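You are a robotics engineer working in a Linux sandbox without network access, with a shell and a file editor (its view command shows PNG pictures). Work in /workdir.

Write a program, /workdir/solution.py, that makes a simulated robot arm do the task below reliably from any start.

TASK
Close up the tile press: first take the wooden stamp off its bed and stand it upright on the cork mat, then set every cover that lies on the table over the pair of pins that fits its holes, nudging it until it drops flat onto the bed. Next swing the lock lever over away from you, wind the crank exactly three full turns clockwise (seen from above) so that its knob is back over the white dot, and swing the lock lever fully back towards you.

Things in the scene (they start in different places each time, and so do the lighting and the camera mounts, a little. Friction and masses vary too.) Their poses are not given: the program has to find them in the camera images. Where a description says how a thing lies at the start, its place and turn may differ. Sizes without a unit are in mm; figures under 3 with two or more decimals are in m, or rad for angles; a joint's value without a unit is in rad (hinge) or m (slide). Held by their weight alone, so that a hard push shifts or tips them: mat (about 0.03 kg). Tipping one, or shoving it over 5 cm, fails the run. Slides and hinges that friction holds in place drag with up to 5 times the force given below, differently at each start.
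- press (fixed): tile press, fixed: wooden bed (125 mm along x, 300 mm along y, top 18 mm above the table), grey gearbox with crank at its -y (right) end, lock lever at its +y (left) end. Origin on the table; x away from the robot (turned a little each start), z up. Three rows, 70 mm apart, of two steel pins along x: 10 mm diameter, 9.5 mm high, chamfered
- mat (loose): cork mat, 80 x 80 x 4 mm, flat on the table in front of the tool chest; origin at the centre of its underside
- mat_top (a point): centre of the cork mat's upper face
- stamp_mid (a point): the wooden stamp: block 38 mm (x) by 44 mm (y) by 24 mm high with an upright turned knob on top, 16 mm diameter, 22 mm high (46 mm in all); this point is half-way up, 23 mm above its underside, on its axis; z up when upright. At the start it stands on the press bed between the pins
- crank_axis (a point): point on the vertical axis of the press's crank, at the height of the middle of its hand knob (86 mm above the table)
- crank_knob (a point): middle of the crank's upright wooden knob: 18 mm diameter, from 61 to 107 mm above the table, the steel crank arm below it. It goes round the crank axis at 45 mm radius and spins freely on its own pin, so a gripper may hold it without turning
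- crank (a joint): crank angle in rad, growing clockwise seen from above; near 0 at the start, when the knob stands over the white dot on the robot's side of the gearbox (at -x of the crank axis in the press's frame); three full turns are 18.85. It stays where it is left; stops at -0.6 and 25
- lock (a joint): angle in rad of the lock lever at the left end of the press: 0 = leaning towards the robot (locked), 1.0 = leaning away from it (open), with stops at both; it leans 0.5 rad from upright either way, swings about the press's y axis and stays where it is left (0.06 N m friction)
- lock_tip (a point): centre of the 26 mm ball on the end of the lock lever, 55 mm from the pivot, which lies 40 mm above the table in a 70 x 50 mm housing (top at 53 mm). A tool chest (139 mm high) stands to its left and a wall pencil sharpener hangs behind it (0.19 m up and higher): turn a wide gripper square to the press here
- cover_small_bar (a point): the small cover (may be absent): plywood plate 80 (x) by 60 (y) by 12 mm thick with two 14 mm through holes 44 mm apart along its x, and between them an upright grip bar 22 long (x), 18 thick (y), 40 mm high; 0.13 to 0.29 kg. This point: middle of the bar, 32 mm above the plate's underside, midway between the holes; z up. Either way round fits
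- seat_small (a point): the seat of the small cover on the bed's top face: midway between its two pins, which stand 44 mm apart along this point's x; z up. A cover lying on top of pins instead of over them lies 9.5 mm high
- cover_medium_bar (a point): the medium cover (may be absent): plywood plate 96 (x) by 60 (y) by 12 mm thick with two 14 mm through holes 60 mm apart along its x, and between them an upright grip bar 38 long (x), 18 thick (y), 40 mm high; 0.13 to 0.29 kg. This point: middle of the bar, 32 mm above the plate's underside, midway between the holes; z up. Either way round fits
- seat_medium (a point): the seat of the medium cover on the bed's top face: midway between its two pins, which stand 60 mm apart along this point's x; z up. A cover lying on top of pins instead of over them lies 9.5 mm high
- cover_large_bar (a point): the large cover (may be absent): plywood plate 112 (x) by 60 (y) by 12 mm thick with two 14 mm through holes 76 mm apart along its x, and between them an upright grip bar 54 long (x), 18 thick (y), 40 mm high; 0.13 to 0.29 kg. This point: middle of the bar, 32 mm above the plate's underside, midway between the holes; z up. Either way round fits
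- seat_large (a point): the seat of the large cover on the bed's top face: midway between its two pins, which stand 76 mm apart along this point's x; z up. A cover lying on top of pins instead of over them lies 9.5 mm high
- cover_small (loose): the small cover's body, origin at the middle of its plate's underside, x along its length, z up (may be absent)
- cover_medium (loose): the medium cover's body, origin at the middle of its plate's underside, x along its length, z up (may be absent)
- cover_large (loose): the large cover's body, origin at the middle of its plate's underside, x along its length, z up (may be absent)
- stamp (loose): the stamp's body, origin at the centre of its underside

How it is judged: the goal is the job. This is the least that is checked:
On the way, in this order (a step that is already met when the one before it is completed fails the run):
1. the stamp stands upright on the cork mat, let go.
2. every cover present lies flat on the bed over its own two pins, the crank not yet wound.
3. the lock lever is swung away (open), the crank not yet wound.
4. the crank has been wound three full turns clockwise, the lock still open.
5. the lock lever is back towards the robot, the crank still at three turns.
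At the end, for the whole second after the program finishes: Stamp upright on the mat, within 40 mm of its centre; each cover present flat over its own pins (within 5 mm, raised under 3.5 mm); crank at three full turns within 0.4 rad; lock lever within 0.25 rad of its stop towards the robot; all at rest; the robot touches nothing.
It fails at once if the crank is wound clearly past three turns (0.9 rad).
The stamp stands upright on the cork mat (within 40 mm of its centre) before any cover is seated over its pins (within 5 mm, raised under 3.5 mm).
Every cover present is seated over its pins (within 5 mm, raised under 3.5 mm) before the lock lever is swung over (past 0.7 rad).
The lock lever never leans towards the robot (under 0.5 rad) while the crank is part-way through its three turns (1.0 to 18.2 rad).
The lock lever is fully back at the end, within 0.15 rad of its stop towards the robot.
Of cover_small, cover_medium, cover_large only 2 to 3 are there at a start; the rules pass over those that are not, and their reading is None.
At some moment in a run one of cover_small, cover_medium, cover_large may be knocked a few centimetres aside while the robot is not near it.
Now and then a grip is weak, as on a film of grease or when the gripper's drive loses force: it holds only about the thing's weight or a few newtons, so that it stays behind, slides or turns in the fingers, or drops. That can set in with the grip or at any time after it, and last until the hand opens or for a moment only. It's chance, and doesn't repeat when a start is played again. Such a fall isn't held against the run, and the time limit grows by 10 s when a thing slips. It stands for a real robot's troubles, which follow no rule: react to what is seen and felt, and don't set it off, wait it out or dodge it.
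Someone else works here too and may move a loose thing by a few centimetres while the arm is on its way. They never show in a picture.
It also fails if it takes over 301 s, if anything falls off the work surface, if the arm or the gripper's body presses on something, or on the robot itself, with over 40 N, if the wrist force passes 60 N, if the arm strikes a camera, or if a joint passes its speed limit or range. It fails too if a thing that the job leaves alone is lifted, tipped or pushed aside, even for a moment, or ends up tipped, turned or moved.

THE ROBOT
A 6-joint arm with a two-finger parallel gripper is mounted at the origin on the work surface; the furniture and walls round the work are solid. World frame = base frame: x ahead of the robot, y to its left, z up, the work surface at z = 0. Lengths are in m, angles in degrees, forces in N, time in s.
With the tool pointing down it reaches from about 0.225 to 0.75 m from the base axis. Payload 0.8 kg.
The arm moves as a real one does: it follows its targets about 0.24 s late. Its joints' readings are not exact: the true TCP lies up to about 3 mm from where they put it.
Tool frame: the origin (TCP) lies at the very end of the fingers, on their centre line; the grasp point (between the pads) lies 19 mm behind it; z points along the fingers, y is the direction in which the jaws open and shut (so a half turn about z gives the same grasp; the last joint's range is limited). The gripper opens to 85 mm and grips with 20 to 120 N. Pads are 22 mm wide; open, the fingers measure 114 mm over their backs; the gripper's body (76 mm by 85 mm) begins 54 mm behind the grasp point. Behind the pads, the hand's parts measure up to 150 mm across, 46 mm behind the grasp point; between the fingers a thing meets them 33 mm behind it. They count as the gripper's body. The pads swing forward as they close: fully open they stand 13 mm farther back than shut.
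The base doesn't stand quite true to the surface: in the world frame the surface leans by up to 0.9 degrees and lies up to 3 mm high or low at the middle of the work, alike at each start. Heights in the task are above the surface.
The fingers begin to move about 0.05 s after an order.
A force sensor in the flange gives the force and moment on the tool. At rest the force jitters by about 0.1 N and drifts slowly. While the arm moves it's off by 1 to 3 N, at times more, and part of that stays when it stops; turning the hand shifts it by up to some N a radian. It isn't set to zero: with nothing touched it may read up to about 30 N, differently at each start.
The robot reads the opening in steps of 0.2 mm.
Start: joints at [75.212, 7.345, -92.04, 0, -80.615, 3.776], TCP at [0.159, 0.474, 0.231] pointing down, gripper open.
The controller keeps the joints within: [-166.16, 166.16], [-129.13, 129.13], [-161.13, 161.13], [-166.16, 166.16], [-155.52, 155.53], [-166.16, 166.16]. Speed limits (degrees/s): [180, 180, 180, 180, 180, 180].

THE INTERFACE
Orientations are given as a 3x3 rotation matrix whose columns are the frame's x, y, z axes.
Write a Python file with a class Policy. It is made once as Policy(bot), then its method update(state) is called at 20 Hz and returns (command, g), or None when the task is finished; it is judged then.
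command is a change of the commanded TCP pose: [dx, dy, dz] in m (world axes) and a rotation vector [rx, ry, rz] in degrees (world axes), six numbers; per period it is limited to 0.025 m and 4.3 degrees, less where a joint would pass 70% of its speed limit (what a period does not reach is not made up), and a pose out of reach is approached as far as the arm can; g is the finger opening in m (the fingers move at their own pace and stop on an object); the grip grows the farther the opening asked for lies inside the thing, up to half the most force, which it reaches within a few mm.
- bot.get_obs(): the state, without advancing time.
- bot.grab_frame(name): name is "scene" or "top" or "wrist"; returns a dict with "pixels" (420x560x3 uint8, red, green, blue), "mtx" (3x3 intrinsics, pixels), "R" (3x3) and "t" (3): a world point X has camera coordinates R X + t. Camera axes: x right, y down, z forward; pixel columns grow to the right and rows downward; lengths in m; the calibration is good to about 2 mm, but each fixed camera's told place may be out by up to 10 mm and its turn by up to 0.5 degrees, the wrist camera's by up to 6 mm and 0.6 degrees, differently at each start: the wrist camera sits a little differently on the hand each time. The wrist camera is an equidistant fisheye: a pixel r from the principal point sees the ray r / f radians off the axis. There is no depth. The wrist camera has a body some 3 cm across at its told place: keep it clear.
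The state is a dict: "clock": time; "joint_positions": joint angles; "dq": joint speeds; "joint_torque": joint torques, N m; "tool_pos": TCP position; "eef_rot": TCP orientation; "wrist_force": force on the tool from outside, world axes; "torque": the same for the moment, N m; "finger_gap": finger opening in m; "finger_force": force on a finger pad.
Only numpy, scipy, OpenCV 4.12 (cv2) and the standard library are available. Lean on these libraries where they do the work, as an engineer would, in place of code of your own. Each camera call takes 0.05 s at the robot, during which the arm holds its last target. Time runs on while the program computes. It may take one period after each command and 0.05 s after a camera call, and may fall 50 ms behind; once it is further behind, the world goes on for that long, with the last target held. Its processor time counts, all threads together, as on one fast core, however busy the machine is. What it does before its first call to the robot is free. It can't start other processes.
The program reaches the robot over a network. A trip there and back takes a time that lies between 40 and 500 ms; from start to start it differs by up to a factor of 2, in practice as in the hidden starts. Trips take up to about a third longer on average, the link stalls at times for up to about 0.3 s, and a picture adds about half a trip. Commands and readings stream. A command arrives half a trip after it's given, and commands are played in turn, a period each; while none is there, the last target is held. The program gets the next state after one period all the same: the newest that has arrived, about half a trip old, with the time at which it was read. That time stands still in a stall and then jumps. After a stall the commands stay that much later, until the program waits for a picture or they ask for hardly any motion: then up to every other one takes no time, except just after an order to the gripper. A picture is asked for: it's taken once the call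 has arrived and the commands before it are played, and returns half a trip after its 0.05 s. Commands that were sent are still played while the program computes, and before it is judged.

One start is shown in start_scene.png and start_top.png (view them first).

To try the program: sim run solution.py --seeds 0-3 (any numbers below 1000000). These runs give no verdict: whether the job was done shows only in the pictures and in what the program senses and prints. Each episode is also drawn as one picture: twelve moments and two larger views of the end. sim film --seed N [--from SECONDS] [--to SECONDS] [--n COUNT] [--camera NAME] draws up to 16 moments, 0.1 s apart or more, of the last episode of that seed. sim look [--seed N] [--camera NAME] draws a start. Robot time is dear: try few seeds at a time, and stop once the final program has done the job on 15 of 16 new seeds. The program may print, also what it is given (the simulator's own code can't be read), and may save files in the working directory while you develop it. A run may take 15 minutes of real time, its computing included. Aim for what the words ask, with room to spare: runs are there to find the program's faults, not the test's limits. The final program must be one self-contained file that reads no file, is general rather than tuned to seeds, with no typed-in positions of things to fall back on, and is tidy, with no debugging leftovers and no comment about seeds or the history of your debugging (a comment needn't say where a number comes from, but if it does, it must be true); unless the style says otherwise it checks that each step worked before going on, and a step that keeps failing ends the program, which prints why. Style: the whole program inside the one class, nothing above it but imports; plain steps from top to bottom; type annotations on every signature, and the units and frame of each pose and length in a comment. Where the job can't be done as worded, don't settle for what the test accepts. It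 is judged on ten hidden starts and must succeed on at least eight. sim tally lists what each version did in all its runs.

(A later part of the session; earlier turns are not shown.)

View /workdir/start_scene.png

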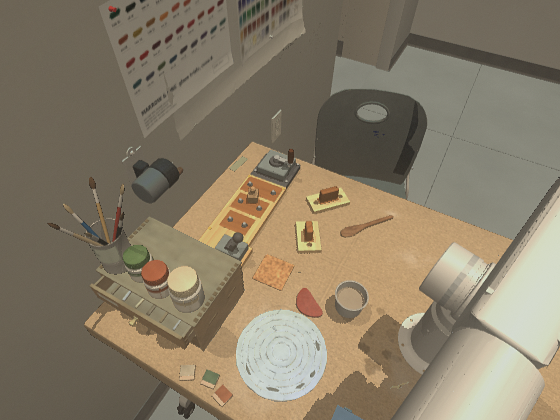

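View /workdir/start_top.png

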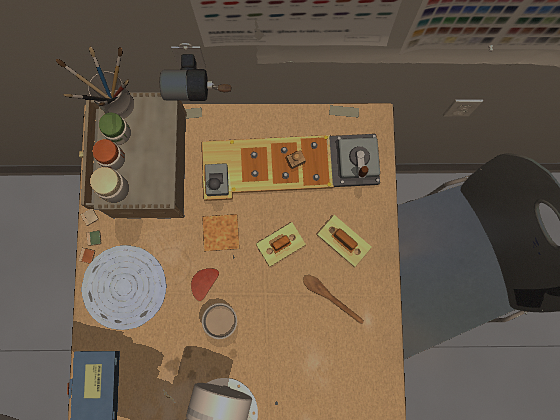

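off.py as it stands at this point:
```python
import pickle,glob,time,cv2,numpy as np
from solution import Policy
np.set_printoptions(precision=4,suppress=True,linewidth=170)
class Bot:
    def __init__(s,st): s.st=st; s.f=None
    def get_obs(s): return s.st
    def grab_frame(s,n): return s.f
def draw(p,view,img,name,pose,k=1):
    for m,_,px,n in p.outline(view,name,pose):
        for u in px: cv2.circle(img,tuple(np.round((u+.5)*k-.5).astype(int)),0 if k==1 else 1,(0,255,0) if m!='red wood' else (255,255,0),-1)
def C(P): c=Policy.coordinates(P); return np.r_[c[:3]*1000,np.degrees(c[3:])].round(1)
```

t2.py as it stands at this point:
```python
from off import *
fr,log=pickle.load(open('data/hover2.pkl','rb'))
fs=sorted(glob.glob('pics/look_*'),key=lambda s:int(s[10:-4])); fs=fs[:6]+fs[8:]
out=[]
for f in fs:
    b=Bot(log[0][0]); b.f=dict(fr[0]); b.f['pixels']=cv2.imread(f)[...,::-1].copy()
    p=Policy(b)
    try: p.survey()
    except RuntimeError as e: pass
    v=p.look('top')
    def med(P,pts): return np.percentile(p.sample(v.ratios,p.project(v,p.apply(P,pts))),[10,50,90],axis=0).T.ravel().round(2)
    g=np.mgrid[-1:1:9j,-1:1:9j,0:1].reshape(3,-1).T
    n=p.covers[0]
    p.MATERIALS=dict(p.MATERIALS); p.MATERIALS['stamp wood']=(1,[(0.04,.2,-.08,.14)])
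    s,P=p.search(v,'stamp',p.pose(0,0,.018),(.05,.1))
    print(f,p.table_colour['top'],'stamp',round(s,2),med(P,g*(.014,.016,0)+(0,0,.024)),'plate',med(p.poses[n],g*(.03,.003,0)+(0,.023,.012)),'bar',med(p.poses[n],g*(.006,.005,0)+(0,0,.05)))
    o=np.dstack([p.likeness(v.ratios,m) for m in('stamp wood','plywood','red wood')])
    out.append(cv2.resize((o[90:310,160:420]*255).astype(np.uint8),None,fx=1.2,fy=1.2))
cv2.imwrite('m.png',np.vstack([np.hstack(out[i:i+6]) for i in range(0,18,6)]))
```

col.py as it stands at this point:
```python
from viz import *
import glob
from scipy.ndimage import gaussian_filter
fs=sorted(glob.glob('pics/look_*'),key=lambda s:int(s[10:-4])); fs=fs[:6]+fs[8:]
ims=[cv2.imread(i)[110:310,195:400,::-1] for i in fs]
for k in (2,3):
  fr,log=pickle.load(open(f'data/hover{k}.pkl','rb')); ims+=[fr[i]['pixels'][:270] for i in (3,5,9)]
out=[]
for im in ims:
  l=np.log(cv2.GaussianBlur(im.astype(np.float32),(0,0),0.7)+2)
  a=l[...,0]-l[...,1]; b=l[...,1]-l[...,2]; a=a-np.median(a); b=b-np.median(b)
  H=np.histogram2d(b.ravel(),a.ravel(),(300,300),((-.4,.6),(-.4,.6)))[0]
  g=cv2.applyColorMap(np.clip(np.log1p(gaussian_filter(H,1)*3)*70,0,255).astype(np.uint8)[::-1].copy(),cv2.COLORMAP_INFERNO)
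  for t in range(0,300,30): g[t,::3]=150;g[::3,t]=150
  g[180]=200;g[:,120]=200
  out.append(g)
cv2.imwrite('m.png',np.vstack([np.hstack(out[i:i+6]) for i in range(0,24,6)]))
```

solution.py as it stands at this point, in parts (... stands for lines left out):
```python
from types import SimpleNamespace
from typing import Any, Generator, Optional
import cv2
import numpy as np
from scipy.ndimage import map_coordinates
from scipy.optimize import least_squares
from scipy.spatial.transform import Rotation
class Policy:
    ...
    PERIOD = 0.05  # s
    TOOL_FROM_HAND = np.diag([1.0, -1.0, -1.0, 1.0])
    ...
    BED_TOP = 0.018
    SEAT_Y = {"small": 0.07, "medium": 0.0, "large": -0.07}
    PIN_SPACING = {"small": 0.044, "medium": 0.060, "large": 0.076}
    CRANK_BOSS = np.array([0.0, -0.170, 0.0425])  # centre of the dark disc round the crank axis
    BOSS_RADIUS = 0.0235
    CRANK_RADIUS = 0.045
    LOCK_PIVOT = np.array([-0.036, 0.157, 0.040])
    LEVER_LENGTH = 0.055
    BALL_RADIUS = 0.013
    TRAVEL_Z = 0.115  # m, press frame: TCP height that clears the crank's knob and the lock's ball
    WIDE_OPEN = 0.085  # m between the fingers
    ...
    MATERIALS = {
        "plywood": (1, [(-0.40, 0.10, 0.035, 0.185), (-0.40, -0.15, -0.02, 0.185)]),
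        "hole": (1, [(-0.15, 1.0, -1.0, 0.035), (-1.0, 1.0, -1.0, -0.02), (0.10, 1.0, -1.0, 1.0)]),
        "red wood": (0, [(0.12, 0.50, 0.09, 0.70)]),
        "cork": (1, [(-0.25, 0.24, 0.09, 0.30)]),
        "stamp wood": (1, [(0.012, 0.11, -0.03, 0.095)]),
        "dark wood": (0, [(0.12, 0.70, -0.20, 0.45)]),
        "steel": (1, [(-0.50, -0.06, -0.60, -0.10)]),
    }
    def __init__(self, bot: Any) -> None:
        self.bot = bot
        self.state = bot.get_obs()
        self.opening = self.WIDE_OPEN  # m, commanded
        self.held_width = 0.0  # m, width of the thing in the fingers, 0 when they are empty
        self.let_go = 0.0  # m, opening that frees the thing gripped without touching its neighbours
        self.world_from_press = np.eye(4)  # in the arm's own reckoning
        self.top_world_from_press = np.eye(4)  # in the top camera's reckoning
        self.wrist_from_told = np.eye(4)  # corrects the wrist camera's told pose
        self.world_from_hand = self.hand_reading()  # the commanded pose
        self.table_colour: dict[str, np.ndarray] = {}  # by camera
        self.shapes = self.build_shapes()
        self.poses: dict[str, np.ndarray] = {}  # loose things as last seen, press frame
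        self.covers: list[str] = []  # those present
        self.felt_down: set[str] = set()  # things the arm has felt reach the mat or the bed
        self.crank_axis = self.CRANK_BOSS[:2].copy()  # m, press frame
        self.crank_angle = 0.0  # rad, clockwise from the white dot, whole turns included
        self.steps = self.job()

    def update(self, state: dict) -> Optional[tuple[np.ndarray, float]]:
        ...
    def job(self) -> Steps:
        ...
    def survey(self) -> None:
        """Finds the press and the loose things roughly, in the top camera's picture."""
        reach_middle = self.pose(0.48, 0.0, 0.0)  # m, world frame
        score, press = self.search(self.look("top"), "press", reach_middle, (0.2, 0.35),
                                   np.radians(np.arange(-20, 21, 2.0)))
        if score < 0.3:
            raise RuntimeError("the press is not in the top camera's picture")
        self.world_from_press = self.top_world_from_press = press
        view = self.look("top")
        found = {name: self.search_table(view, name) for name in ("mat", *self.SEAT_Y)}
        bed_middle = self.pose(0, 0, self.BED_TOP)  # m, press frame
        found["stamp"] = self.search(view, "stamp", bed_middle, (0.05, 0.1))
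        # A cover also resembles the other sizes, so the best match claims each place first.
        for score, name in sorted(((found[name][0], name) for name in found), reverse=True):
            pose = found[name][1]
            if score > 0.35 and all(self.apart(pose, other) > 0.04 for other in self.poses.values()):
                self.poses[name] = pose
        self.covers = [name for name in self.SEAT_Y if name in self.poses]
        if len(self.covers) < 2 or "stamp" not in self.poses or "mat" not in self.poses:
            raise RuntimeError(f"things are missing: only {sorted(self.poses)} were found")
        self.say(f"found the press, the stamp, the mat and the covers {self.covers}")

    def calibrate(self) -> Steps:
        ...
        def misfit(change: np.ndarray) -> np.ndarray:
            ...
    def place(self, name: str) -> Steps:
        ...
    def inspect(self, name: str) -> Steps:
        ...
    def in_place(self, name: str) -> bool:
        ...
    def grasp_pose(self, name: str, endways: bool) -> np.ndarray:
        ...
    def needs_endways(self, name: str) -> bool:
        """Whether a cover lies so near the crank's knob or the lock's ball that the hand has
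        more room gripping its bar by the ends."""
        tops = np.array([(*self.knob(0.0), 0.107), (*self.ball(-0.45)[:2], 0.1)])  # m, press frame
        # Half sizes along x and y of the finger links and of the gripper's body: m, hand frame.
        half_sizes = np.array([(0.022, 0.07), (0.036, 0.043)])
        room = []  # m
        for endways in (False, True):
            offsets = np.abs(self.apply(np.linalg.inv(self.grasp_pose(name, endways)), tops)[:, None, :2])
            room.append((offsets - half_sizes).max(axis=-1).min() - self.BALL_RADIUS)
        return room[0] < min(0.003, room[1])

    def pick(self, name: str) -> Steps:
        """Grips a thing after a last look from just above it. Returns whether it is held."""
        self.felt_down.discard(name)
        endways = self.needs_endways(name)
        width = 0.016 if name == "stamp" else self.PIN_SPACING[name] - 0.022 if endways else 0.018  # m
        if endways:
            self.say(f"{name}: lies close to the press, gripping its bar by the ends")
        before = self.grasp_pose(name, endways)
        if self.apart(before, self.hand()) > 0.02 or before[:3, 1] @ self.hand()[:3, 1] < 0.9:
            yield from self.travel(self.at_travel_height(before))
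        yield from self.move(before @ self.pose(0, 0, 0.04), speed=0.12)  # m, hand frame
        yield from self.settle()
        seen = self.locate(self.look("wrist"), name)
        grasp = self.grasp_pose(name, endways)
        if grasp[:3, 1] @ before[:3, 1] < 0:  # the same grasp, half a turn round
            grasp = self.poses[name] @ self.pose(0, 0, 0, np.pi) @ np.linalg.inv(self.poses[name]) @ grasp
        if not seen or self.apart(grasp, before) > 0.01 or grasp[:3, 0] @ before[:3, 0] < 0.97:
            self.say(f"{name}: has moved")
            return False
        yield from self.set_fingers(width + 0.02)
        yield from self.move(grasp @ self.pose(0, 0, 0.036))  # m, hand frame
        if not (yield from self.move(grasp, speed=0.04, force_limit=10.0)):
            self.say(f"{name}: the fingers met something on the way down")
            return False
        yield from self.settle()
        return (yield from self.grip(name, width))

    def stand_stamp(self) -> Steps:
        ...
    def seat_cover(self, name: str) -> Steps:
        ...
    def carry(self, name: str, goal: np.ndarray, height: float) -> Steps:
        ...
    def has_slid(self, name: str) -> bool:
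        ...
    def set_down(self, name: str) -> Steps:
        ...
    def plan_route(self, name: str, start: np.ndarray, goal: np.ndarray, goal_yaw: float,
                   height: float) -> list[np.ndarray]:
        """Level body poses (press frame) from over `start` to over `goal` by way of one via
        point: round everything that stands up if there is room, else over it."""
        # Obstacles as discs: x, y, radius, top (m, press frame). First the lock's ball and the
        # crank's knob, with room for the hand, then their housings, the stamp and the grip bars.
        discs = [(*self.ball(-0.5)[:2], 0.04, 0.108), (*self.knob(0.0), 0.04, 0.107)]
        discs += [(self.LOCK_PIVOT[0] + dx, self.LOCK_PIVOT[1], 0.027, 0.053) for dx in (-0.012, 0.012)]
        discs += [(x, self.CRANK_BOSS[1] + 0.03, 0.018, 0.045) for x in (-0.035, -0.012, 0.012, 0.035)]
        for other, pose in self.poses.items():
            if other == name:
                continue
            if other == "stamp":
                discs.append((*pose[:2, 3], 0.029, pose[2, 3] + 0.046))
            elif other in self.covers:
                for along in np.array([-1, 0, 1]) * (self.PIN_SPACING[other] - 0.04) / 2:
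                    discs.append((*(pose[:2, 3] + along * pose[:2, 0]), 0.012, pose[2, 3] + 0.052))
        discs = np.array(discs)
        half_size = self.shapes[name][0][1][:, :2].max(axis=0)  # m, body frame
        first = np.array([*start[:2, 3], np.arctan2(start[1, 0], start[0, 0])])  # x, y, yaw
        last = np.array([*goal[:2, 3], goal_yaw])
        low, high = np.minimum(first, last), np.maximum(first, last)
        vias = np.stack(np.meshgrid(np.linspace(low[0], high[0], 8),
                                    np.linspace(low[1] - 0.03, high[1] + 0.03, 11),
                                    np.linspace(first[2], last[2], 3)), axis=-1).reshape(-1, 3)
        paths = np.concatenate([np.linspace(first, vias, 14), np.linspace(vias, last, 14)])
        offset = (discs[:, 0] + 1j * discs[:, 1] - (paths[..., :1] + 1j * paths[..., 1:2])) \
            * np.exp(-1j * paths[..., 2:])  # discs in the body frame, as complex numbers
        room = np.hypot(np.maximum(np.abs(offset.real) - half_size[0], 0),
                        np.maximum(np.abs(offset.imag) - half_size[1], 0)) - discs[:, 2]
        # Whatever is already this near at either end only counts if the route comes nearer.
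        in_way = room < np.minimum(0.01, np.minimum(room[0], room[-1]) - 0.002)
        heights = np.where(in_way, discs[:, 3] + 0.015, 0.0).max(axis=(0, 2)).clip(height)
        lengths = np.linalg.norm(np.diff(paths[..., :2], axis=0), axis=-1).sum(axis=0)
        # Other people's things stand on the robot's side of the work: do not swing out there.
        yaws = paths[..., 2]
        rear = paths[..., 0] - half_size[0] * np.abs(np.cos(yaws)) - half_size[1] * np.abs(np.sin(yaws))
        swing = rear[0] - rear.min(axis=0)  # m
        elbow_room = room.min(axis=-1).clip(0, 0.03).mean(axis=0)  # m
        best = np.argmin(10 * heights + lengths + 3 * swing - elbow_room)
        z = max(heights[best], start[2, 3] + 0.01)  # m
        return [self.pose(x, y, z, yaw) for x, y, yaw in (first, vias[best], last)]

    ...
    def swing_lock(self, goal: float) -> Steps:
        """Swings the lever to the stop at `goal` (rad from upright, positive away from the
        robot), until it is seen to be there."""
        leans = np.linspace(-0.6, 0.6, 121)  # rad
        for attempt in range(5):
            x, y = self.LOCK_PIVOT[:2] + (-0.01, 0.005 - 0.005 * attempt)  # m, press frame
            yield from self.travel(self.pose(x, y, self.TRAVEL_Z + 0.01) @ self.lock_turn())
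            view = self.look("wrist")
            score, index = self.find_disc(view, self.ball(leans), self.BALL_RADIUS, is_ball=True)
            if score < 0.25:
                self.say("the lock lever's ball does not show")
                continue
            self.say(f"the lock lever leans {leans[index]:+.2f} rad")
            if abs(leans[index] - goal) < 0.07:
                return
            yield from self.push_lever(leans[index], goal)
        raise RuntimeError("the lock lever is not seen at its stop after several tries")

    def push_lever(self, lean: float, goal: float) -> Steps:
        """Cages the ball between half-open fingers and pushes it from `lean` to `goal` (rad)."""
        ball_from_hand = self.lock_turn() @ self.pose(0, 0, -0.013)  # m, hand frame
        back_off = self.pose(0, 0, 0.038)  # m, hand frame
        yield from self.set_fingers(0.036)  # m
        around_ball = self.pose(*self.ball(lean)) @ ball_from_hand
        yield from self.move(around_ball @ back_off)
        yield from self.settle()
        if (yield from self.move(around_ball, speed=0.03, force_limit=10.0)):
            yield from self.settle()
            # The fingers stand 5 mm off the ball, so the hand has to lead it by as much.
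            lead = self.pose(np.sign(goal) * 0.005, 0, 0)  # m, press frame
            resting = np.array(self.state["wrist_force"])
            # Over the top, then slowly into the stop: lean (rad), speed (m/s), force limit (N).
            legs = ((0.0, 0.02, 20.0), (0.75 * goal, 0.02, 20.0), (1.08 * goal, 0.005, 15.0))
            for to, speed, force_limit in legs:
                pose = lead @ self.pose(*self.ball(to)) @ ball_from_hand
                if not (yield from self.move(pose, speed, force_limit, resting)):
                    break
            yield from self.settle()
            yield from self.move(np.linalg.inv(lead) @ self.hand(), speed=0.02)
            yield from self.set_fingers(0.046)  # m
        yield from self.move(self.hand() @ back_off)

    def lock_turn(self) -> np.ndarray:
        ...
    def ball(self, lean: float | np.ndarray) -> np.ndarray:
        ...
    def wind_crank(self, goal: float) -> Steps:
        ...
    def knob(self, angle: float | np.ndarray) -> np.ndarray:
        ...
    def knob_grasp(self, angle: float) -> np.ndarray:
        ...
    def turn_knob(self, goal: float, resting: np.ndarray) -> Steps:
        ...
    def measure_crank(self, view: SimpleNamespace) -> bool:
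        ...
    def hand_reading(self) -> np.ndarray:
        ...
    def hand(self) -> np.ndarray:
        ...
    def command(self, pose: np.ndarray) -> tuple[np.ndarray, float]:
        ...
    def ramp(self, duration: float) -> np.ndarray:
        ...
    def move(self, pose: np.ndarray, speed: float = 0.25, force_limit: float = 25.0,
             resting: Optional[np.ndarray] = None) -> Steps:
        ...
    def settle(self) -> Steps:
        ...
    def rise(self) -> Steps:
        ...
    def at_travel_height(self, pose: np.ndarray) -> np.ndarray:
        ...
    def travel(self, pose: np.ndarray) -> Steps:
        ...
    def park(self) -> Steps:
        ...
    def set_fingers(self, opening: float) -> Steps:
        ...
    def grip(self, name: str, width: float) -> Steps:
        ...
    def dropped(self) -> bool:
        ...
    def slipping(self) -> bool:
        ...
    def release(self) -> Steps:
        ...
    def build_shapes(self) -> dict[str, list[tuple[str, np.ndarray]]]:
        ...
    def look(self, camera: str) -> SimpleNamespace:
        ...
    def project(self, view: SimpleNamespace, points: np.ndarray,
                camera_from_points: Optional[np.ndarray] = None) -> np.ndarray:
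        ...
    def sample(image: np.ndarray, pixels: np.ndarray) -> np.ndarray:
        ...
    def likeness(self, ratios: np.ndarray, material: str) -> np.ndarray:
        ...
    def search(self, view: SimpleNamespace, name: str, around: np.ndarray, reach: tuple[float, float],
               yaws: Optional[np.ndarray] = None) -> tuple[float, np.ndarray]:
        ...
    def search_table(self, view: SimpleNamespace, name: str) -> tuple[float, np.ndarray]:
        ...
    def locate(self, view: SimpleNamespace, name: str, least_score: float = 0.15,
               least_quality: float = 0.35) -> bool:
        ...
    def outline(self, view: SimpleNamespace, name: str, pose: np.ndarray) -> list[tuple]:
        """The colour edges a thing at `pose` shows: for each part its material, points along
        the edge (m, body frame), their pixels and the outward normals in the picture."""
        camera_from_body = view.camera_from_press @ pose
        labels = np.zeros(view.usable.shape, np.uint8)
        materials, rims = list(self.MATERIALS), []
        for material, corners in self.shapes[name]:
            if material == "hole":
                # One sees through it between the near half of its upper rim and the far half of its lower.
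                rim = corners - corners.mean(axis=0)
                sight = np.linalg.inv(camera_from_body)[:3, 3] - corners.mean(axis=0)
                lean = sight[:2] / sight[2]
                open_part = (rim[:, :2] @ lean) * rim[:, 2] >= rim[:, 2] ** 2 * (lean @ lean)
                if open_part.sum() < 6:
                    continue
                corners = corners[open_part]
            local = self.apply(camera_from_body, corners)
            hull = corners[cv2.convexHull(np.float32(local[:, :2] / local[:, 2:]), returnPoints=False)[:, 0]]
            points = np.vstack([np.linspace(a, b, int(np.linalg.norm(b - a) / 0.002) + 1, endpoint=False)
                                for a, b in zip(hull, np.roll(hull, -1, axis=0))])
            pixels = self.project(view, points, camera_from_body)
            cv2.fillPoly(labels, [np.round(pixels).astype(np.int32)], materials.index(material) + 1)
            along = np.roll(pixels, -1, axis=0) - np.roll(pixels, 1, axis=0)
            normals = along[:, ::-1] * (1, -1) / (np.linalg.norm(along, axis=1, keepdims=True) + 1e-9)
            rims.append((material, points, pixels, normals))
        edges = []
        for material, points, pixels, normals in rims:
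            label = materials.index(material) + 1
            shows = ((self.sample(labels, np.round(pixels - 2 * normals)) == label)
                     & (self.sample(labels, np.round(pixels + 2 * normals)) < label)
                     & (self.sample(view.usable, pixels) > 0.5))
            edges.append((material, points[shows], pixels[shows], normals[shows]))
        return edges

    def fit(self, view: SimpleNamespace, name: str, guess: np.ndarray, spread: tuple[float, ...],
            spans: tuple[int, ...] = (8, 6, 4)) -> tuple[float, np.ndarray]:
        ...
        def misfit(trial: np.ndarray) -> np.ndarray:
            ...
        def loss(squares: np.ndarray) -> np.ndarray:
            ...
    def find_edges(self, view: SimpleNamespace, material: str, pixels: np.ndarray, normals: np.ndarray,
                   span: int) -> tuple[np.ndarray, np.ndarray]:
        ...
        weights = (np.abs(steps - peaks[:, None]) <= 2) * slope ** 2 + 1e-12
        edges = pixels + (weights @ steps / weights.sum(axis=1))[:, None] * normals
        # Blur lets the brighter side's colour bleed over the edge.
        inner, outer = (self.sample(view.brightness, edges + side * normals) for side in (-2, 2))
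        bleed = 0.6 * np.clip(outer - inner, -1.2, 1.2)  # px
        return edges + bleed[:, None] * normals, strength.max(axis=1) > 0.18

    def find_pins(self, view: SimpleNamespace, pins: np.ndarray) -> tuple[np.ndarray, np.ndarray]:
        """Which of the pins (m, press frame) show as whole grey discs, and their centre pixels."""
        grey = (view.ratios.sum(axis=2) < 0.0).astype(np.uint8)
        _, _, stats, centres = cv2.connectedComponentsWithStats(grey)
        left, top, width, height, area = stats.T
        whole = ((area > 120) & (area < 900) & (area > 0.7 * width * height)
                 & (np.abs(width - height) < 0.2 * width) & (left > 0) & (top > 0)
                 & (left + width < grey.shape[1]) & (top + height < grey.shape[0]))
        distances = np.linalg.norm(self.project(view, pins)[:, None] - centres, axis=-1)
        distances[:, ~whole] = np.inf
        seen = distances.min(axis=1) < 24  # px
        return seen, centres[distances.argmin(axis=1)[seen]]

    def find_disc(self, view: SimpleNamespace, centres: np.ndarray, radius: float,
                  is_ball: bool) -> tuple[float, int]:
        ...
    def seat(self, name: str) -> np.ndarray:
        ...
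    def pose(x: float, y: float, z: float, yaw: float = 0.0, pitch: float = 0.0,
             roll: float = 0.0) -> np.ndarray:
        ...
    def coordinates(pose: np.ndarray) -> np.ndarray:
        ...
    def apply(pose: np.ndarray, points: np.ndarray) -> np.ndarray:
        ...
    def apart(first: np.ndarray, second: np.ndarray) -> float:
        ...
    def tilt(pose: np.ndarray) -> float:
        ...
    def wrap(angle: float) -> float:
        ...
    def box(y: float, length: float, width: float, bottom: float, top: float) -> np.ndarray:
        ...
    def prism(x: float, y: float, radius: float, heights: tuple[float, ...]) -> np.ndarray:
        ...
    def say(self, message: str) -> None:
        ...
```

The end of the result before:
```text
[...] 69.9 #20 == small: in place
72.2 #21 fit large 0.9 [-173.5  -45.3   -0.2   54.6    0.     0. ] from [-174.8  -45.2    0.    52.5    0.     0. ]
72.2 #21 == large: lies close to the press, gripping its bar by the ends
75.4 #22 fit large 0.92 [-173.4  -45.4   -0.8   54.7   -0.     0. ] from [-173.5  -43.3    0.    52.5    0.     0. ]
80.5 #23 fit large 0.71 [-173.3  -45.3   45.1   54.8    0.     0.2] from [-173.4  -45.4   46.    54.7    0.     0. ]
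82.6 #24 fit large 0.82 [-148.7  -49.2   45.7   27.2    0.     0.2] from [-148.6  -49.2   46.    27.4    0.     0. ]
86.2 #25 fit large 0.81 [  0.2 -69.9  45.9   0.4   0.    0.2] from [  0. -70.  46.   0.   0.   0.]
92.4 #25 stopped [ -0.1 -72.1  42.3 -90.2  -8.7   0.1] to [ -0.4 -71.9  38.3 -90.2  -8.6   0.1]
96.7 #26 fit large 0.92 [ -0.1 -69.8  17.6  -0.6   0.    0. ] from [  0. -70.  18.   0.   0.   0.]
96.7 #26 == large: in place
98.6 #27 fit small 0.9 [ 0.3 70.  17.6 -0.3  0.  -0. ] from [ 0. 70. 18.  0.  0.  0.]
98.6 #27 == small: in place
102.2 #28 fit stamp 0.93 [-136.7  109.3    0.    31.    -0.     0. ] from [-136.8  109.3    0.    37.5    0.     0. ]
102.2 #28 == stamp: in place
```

```bash
cd /workdir; python3 - <<'E'
s=open('solution.py').read()
def rep(a,b):
    global s
    assert a in s,a
    s=s.replace(a,b)
rep('''        self.say(f"found the press''','''        # The cup and other grey things in front of the work stand tall enough to be in the way.
        spots = np.mgrid[-0.38:-0.12:0.003, -0.18:0.3:0.003, 0.06:0.061].reshape(3, -1).T  # m, press frame
        grey = self.likeness(self.sample(view.ratios, self.project(view, spots)), "steel") > 0.5
        self.clutter = np.unique(np.round(spots[grey, :2] / 0.015), axis=0) * 0.015
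        self.say(f"found the press''')
rep('''        self.felt_down: set''','''        self.clutter = np.zeros((0, 2))  # x, y (m, press frame) taken up by things to leave alone
        self.felt_down: set''')
a=s.index("        # Other people's things stand"); b=s.index("        elbow_room =")
s=s[:a]+s[b:]
rep(" + 3 * swing","")
rep('''        for other, pose in self.poses.items():
            if other == name:
''','''        discs += [(x, y, 0.008, 0.08) for x, y in self.clutter]
        for other, pose in self.poses.items():
            if other == name:
''')
rep('''then their housings, the stamp and the grip bars.''','''then their housings, the clutter, the stamp and
        # the grip bars.''')
rep('''        """Whether a cover lies so near the crank's knob or the lock's ball that the hand has
        more room gripping its bar by the ends."""
        tops = np.array([(*self.knob(0.0), 0.107), (*self.ball(-0.45)[:2], 0.1)])  # m, press frame
''','''        """Whether a cover lies so near the crank's knob, the lock's ball or the clutter that the
        hand has more room gripping its bar by the ends."""
        tops = np.array([(*self.knob(0.0), 0.107), (*self.ball(-0.45)[:2], 0.1),
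                         *((x, y, 0.08) for x, y in self.clutter)])  # m, press frame
''')
rep("lies close to the press, gripping","lies close to something tall, gripping")
rep('''            hull = corners[cv2.convexHull(np.float32(local[:, :2] / local[:, 2:]), returnPoints=False)[:, 0]]
''','''            order = cv2.convexHull(np.float32(local[:, :2] / local[:, 2:]), returnPoints=False)
            hull = corners[order[:, 0]]
''')
open('solution.py','w').write(s)
E
cat > t9.py <<'E'
from off import *
fr,log=pickle.load(open('data/hover2.pkl','rb'))
fs=sorted(glob.glob('pics/look_*'),key=lambda s:int(s[10:-4])); fs=fs[:6]+fs[8:]
out=[]
for f in fs:
    b=Bot(log[0][0]); b.f=dict(fr[0]); im=cv2.imread(f); b.f['pixels']=im[...,::-1].copy()
    p=Policy(b); p.say=lambda m:0; p.survey(); v=p.look('top'); k=1.3
    im=cv2.resize(im,None,fx=k,fy=k)
    for u in p.project(v,np.c_[p.clutter,np.full(len(p.clutter),.06)]): cv2.circle(im,tuple((u*k).astype(int)),1,(255,0,255),-1)
    o=[];t=time.process_time()
    for n in ['stamp']+p.covers:
        e=p.needs_endways(n); P=p.poses[n]
        if n!='stamp' and P[0,0]<0: P=P@p.pose(0,0,0,np.pi)
        G=p.poses['mat'] if n=='stamp' else p.seat(n)
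        r=p.plan_route(n,P,G,p.coordinates(P)[3] if n=='stamp' else 0,.042 if n=='stamp' else .046); p.poses[n]=G
        cv2.polylines(im,[(p.project(v,np.array([w[:3,3] for w in r]))*k).astype(np.int32)],False,(0,0,255) if r[0][2,3]>.05 else (0,255,0),1)
        o.append((n,bool(e),round(r[0][2,3]*1000)))
    print(len(p.clutter),o,round(time.process_time()-t,2)); out.append(im[130:480,210:530])
cv2.imwrite('m.png',np.vstack([np.hstack(out[i:i+6]) for i in range(0,18,6)]))
E
python3 t9.py; awk 'length>108{print FNR": "length}' solution.py
```

View /workdir/m.png

```text
82 [('stamp', False, 42), ('small', False, 67), ('medium', False, 46), ('large', False, 46)] 0.17
33 [('stamp', False, 42), ('small', False, 46), ('medium', False, 46)] 0.06
80 [('stamp', False, 42), ('medium', False, 46), ('large', False, 46)] 0.08
72 [('stamp', False, 42), ('small', False, 46), ('large', False, 46)] 0.07
79 [('stamp', False, 42), ('small', False, 46), ('medium', False, 46), ('large', True, 46)] 0.13
92 [('stamp', False, 42), ('small', False, 46), ('medium', False, 46), ('large', False, 46)] 0.16
78 [('stamp', False, 42), ('small', False, 46), ('medium', False, 46)] 0.08
48 [('stamp', False, 42), ('small', False, 46), ('medium', False, 46)] 0.07
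42 [('stamp', False, 42), ('small', False, 46), ('medium', False, 46)] 0.04
47 [('stamp', False, 42), ('small', False, 46), ('medium', False, 46), ('large', False, 46)] 0.07
62 [('stamp', False, 42), ('small', False, 46), ('medium', False, 46), ('large', False, 46)] 0.06
79 [('stamp', False, 42), ('small', False, 46), ('medium', False, 46), ('large', False, 46)] 0.11
75 [('stamp', False, 42), ('small', False, 46), ('medium', False, 67), ('large', False, 46)] 0.09
53 [('stamp', False, 42), ('small', False, 46), ('medium', False, 46), ('large', False, 46)] 0.06
32 [('stamp', False, 42), ('small', False, 46), ('large', False, 46)] 0.04
69 [('stamp', False, 42), ('medium', False, 46), ('large', False, 46)] 0.09
57 [('stamp', False, 42), ('medium', False, 46), ('large', False, 46)] 0.06
43 [('stamp', False, 42), ('small', False, 46), ('medium', False, 46)] 0.05
```

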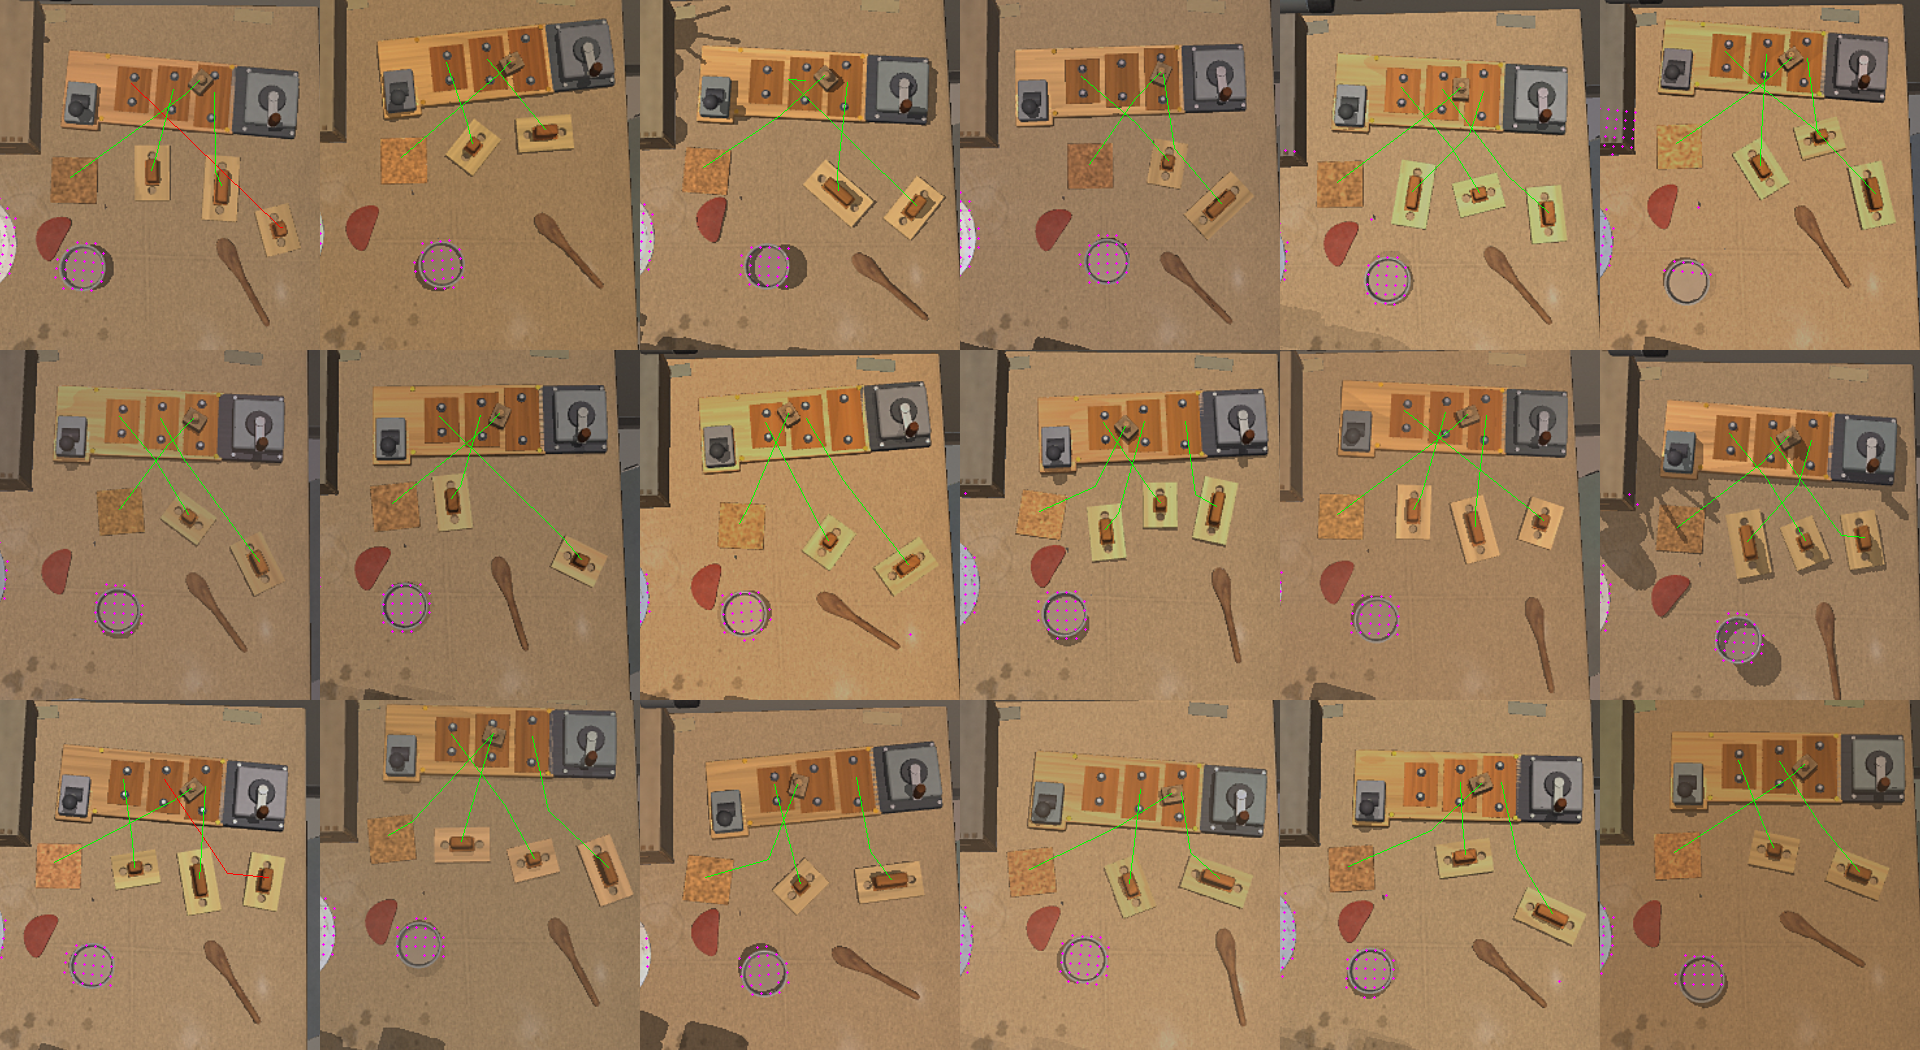

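```bash
cd /workdir; python3 - <<'E'
s=open('solution.py').read()
def rep(a,b):
    global s
    assert a in s,a
    s=s.replace(a,b)
a=s.index("        # The cup and other grey"); b=s.index('        self.say(f"found the press')
s=s[:a]+'''        self.clutter = self.find_clutter(view)
'''+s[b:]
rep('''    def find_pins(''','''    def find_clutter(self, view: SimpleNamespace) -> np.ndarray:
        """x, y (m, press frame) of points on the cup and other grey things in front of the work."""
        spots = np.moveaxis(np.mgrid[-0.38:-0.12:0.003, -0.18:0.3:0.003, 0.06:0.061], 0, -1)[:, :, 0]
        grey = self.likeness(self.sample(view.ratios, self.project(view, spots)), "steel") > 0.5
        _, blobs, stats, _ = cv2.connectedComponentsWithStats(grey.astype(np.uint8))
        solid = grey & (stats[blobs, cv2.CC_STAT_AREA] > 15)  # smaller ones are stains
        return np.unique(np.round(spots[solid][:, :2] / 0.015), axis=0) * 0.015

    def find_pins(''')
rep('''        self.covers = [name for name in self.SEAT_Y if name in self.poses]
''','''        # Nearest to the bed first, which clears the way for the others.
        distances = {name: self.apart(pose, bed_middle) for name, pose in self.poses.items()}
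        self.covers = sorted(distances.keys() & self.SEAT_Y.keys(), key=distances.get)
''')
open('solution.py','w').write(s)
E
python3 t9.py | cut -c1-130; md5sum solution.py; sim run solution.py --seeds 200-203
```

```text
82 [('stamp', False, 42), ('medium', False, 46), ('large', False, 46), ('small', False, 46)] 0.11
33 [('stamp', False, 42), ('small', False, 46), ('medium', False, 46)] 0.04
80 [('stamp', False, 42), ('large', False, 46), ('medium', False, 46)] 0.1
72 [('stamp', False, 42), ('small', False, 46), ('large', False, 46)] 0.06
72 [('stamp', False, 42), ('large', False, 46), ('small', False, 46), ('medium', False, 46)] 0.13
84 [('stamp', False, 42), ('small', False, 46), ('medium', False, 46), ('large', False, 46)] 0.16
78 [('stamp', False, 42), ('small', False, 46), ('medium', False, 46)] 0.1
48 [('stamp', False, 42), ('medium', False, 46), ('small', False, 46)] 0.07
41 [('stamp', False, 42), ('small', False, 46), ('medium', False, 46)] 0.05
46 [('stamp', False, 42), ('small', False, 46), ('large', False, 46), ('medium', False, 46)] 0.06
62 [('stamp', False, 42), ('medium', False, 46), ('large', False, 46), ('small', False, 46)] 0.07
77 [('stamp', False, 42), ('large', False, 46), ('small', False, 46), ('medium', False, 46)] 0.15
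74 [('stamp', False, 42), ('small', False, 46), ('large', False, 46), ('medium', False, 46)] 0.13
53 [('stamp', False, 42), ('medium', False, 46), ('small', False, 46), ('large', False, 46)] 0.12
32 [('stamp', False, 42), ('small', False, 46), ('large', False, 46)] 0.05
68 [('stamp', False, 42), ('medium', False, 46), ('large', False, 46)] 0.09
55 [('stamp', False, 42), ('medium', False, 46), ('large', False, 46)] 0.07
36 [('stamp', False, 42), ('small', False, 46), ('medium', False, 46)] 0.05
3b37ce217783c1f04bd366b7386272ad  solution.py
seed 200: ran (203.17 s, 3.91 s of it while the program computed)
  peaks (forces smoothed over 0.04 s; joint_speed as a share of its limit): {'wrist_N': 22.98, 'joint_speed': 0.48}
  printed:
       0.0 s  found the press, the stamp, the mat and the covers ['large', 'medium', 'small']
      16.5 s  calibrated on 36 pin sightings, 0.15 px off
      23.5 s  stamp: the grip is weak (4 N), taking a new one
      40.8 s  stamp: in place
      51.4 s  large: is slipping or has met something, setting it down
      77.6 s  large: in place
      85.5 s  medium: the grip is weak (5 N), taking a new one
     102.9 s  medium: in place
     129.3 s  small: in place
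     130.9 s  medium: in place
     132.6 s  large: in place
     136.1 s  stamp: in place
     138.2 s  the lock lever leans -0.43 rad
     150.5 s  the lock lever leans +0.51 rad
     153.0 s  the crank stands at 0.02 rad
     185.8 s  the crank stands at 18.85 rad
     188.4 s  the lock lever leans +0.51 rad
     201.5 s  the lock lever leans -0.49 rad
     201.5 s  the press is closed up
seed 201: ran (164.06 s, 2.65 s of it while the program computed)
  peaks (forces smoothed over 0.04 s; joint_speed as a share of its limit): {'wrist_N': 20.95, 'joint_speed': 0.43}; upsets: ['cover_large knocked at 9.0 s']
  printed:
       0.0 s  found the press, the stamp, the mat and the covers ['medium', 'large']
      17.2 s  calibrated on 36 pin sightings, 0.13 px off
      40.4 s  stamp: in place
      64.7 s  medium: in place
      90.5 s  large: in place
      92.1 s  medium: in place
      95.6 s  stamp: in place
      97.8 s  the lock lever leans -0.42 rad
     110.8 s  the lock lever leans +0.51 rad
     113.4 s  the crank stands at -0.00 rad
     146.5 s  the crank stands at 18.86 rad
     149.2 s  the lock lever leans +0.50 rad
     162.3 s  the lock lever leans -0.45 rad
     162.3 s  the press is closed up
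seed 202: ran (160.36 s, 2.45 s of it while the program computed)
  peaks (forces smoothed over 0.04 s; joint_speed as a share of its limit): {'wrist_N': 24.1, 'joint_speed': 0.45}; upsets: ['cover_medium knocked at 29.6 s']
  printed:
       0.0 s  found the press, the stamp, the mat and the covers ['medium', 'large']
      16.0 s  calibrated on 36 pin sightings, 0.18 px off
      39.0 s  stamp: in place
      62.6 s  medium: in place
      88.7 s  large: in place
      90.2 s  medium: in place
      93.6 s  stamp: in place
      95.7 s  the lock lever leans -0.49 rad
     108.0 s  the lock lever leans +0.51 rad
     110.4 s  the crank stands at 0.01 rad
     143.3 s  the crank stands at 18.87 rad
     145.8 s  the lock lever leans +0.51 rad
     158.7 s  the lock lever leans -0.49 rad
     158.7 s  the press is closed up
seed 203: ran (200.86 s, 3.11 s of it while the program computed)
  peaks (forces smoothed over 0.04 s; joint_speed as a share of its limit): {'wrist_N': 24.97, 'joint_speed': 0.48}; upsets: ['cover_large knocked at 12.3 s', 'mat was moved 23 mm at 27.7 s']
  printed:
       0.0 s  found the press, the stamp, the mat and the covers ['small', 'large', 'medium']
      16.9 s  calibrated on 36 pin sightings, 0.14 px off
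      41.1 s  stamp: in place
      67.0 s  small: in place
      92.2 s  large: in place
     125.4 s  medium: in place
     127.1 s  large: in place
     129.2 s  small: in place
     132.6 s  stamp: in place
     134.9 s  the lock lever leans -0.40 rad
     147.7 s  the lock lever leans +0.51 rad
     150.2 s  the crank stands at 0.10 rad
     183.2 s  the crank stands at 18.85 rad
     185.8 s  the lock lever leans +0.51 rad
     199.1 s  the lock lever leans -0.49 rad
     199.1 s  the press is closed up
seed 200 drawn, picture: /workdir/pics/film_28_200.png
seed 201 drawn, picture: /workdir/pics/film_28_201.png
seed 202 drawn, picture: /workdir/pics/film_28_202.png
seed 203 drawn, picture: /workdir/pics/film_28_203.png
4 run
```

```bash
cd /workdir; python3 - <<'E'
s=open('solution.py').read()
def rep(a,b):
    global s
    assert a in s,a
    s=s.replace(a,b)
rep('''            legs = ((0.0, 0.02, 20.0), (0.75 * goal, 0.02, 20.0), (1.08 * goal, 0.005, 15.0))
            for to, speed, force_limit in legs:
''','''            # The leaning hand rides up the ball when it pulls, so it has to go further that way.
            into_stop = (goal + 0.04, 0.005, 15.0) if goal > 0 else (goal - 0.1, 0.005, 20.0)
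            for to, speed, force_limit in ((0.0, 0.02, 20.0), (0.75 * goal, 0.02, 20.0), into_stop):
                if (to - lean) * goal < 0:  # the lever is already past this point
                    continue
''')
rep("abs(leans[index] - goal) < 0.07","abs(leans[index] - goal) < 0.055")
open('solution.py','w').write(s)
E
md5sum solution.py; sim run solution.py --seeds 300-303 | tee f1.txt | grep -vE 'in place|found the|drawn'
```

```text
0c97e997624d17a513152a002a470c05  solution.py
seed 300: ran (174.87 s, 3.83 s of it while the program computed)
  peaks (forces smoothed over 0.04 s; joint_speed as a share of its limit): {'wrist_N': 25.57, 'joint_speed': 0.47}; upsets: ['mat was moved 15 mm at 7.4 s']
  printed:
      16.3 s  calibrated on 36 pin sightings, 0.14 px off
      25.1 s  stamp: is slipping or has met something, setting it down
      60.8 s  large: the grip is weak (7 N), taking a new one
     109.3 s  the lock lever leans -0.47 rad
     122.0 s  the lock lever leans +0.50 rad
     124.4 s  the crank stands at -0.07 rad
     157.0 s  the crank stands at 18.85 rad
     159.6 s  the lock lever leans +0.50 rad
     173.2 s  the lock lever leans -0.50 rad
     173.2 s  the press is closed up
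seed 301: ran (225.94 s, 8.72 s of it while the program computed)
  peaks (forces smoothed over 0.04 s; joint_speed as a share of its limit): {'wrist_N': 24.5, 'joint_speed': 0.51}; upsets: ['mat was moved 23 mm at 3.8 s']
  printed:
      17.0 s  calibrated on 29 pin sightings, 0.21 px off
      21.2 s  stamp: has moved
      29.9 s  stamp: missed, the fingers closed to 4.0 mm
      35.4 s  stamp: has moved
      70.9 s  small: is slipping or has met something, setting it down
     159.6 s  the lock lever leans -0.44 rad
     172.2 s  the lock lever leans +0.47 rad
     174.7 s  the crank stands at 0.08 rad
     207.7 s  the crank stands at 18.93 rad
     210.3 s  the lock lever leans +0.47 rad
     224.2 s  the lock lever leans -0.52 rad
     224.2 s  the press is closed up
seed 302: ran (221.63 s, 5.28 s of it while the program computed)
  peaks (forces smoothed over 0.04 s; joint_speed as a share of its limit): {'wrist_N': 23.12, 'joint_speed': 0.52}; upsets: ['mat was moved 35 mm at 3.6 s']
  printed:
      16.5 s  calibrated on 35 pin sightings, 0.15 px off
      20.0 s  stamp: has moved
      22.6 s  stamp: not where it was, searching the table
      38.8 s  stamp: is slipping or has met something, setting it down
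      93.5 s  large: lies close to something tall, gripping its bar by the ends
     155.5 s  the lock lever leans -0.41 rad
     168.2 s  the lock lever leans +0.51 rad
     170.6 s  the crank stands at -0.11 rad
     203.8 s  the crank stands at 18.91 rad
     206.3 s  the lock lever leans +0.51 rad
     220.0 s  the lock lever leans -0.50 rad
     220.0 s  the press is closed up
seed 303: ran (163.83 s, 3.09 s of it while the program computed)
  peaks (forces smoothed over 0.04 s; joint_speed as a share of its limit): {'wrist_N': 21.94, 'joint_speed': 0.49}; upsets: ['cover_large knocked at 67.8 s']
  printed:
      16.4 s  calibrated on 35 pin sightings, 0.12 px off
      98.4 s  the lock lever leans -0.50 rad
     110.7 s  the lock lever leans +0.50 rad
     113.1 s  the crank stands at 0.01 rad
     146.0 s  the crank stands at 18.82 rad
     148.5 s  the lock lever leans +0.50 rad
     162.2 s  the lock lever leans -0.50 rad
     162.2 s  the press is closed up
4 run
```

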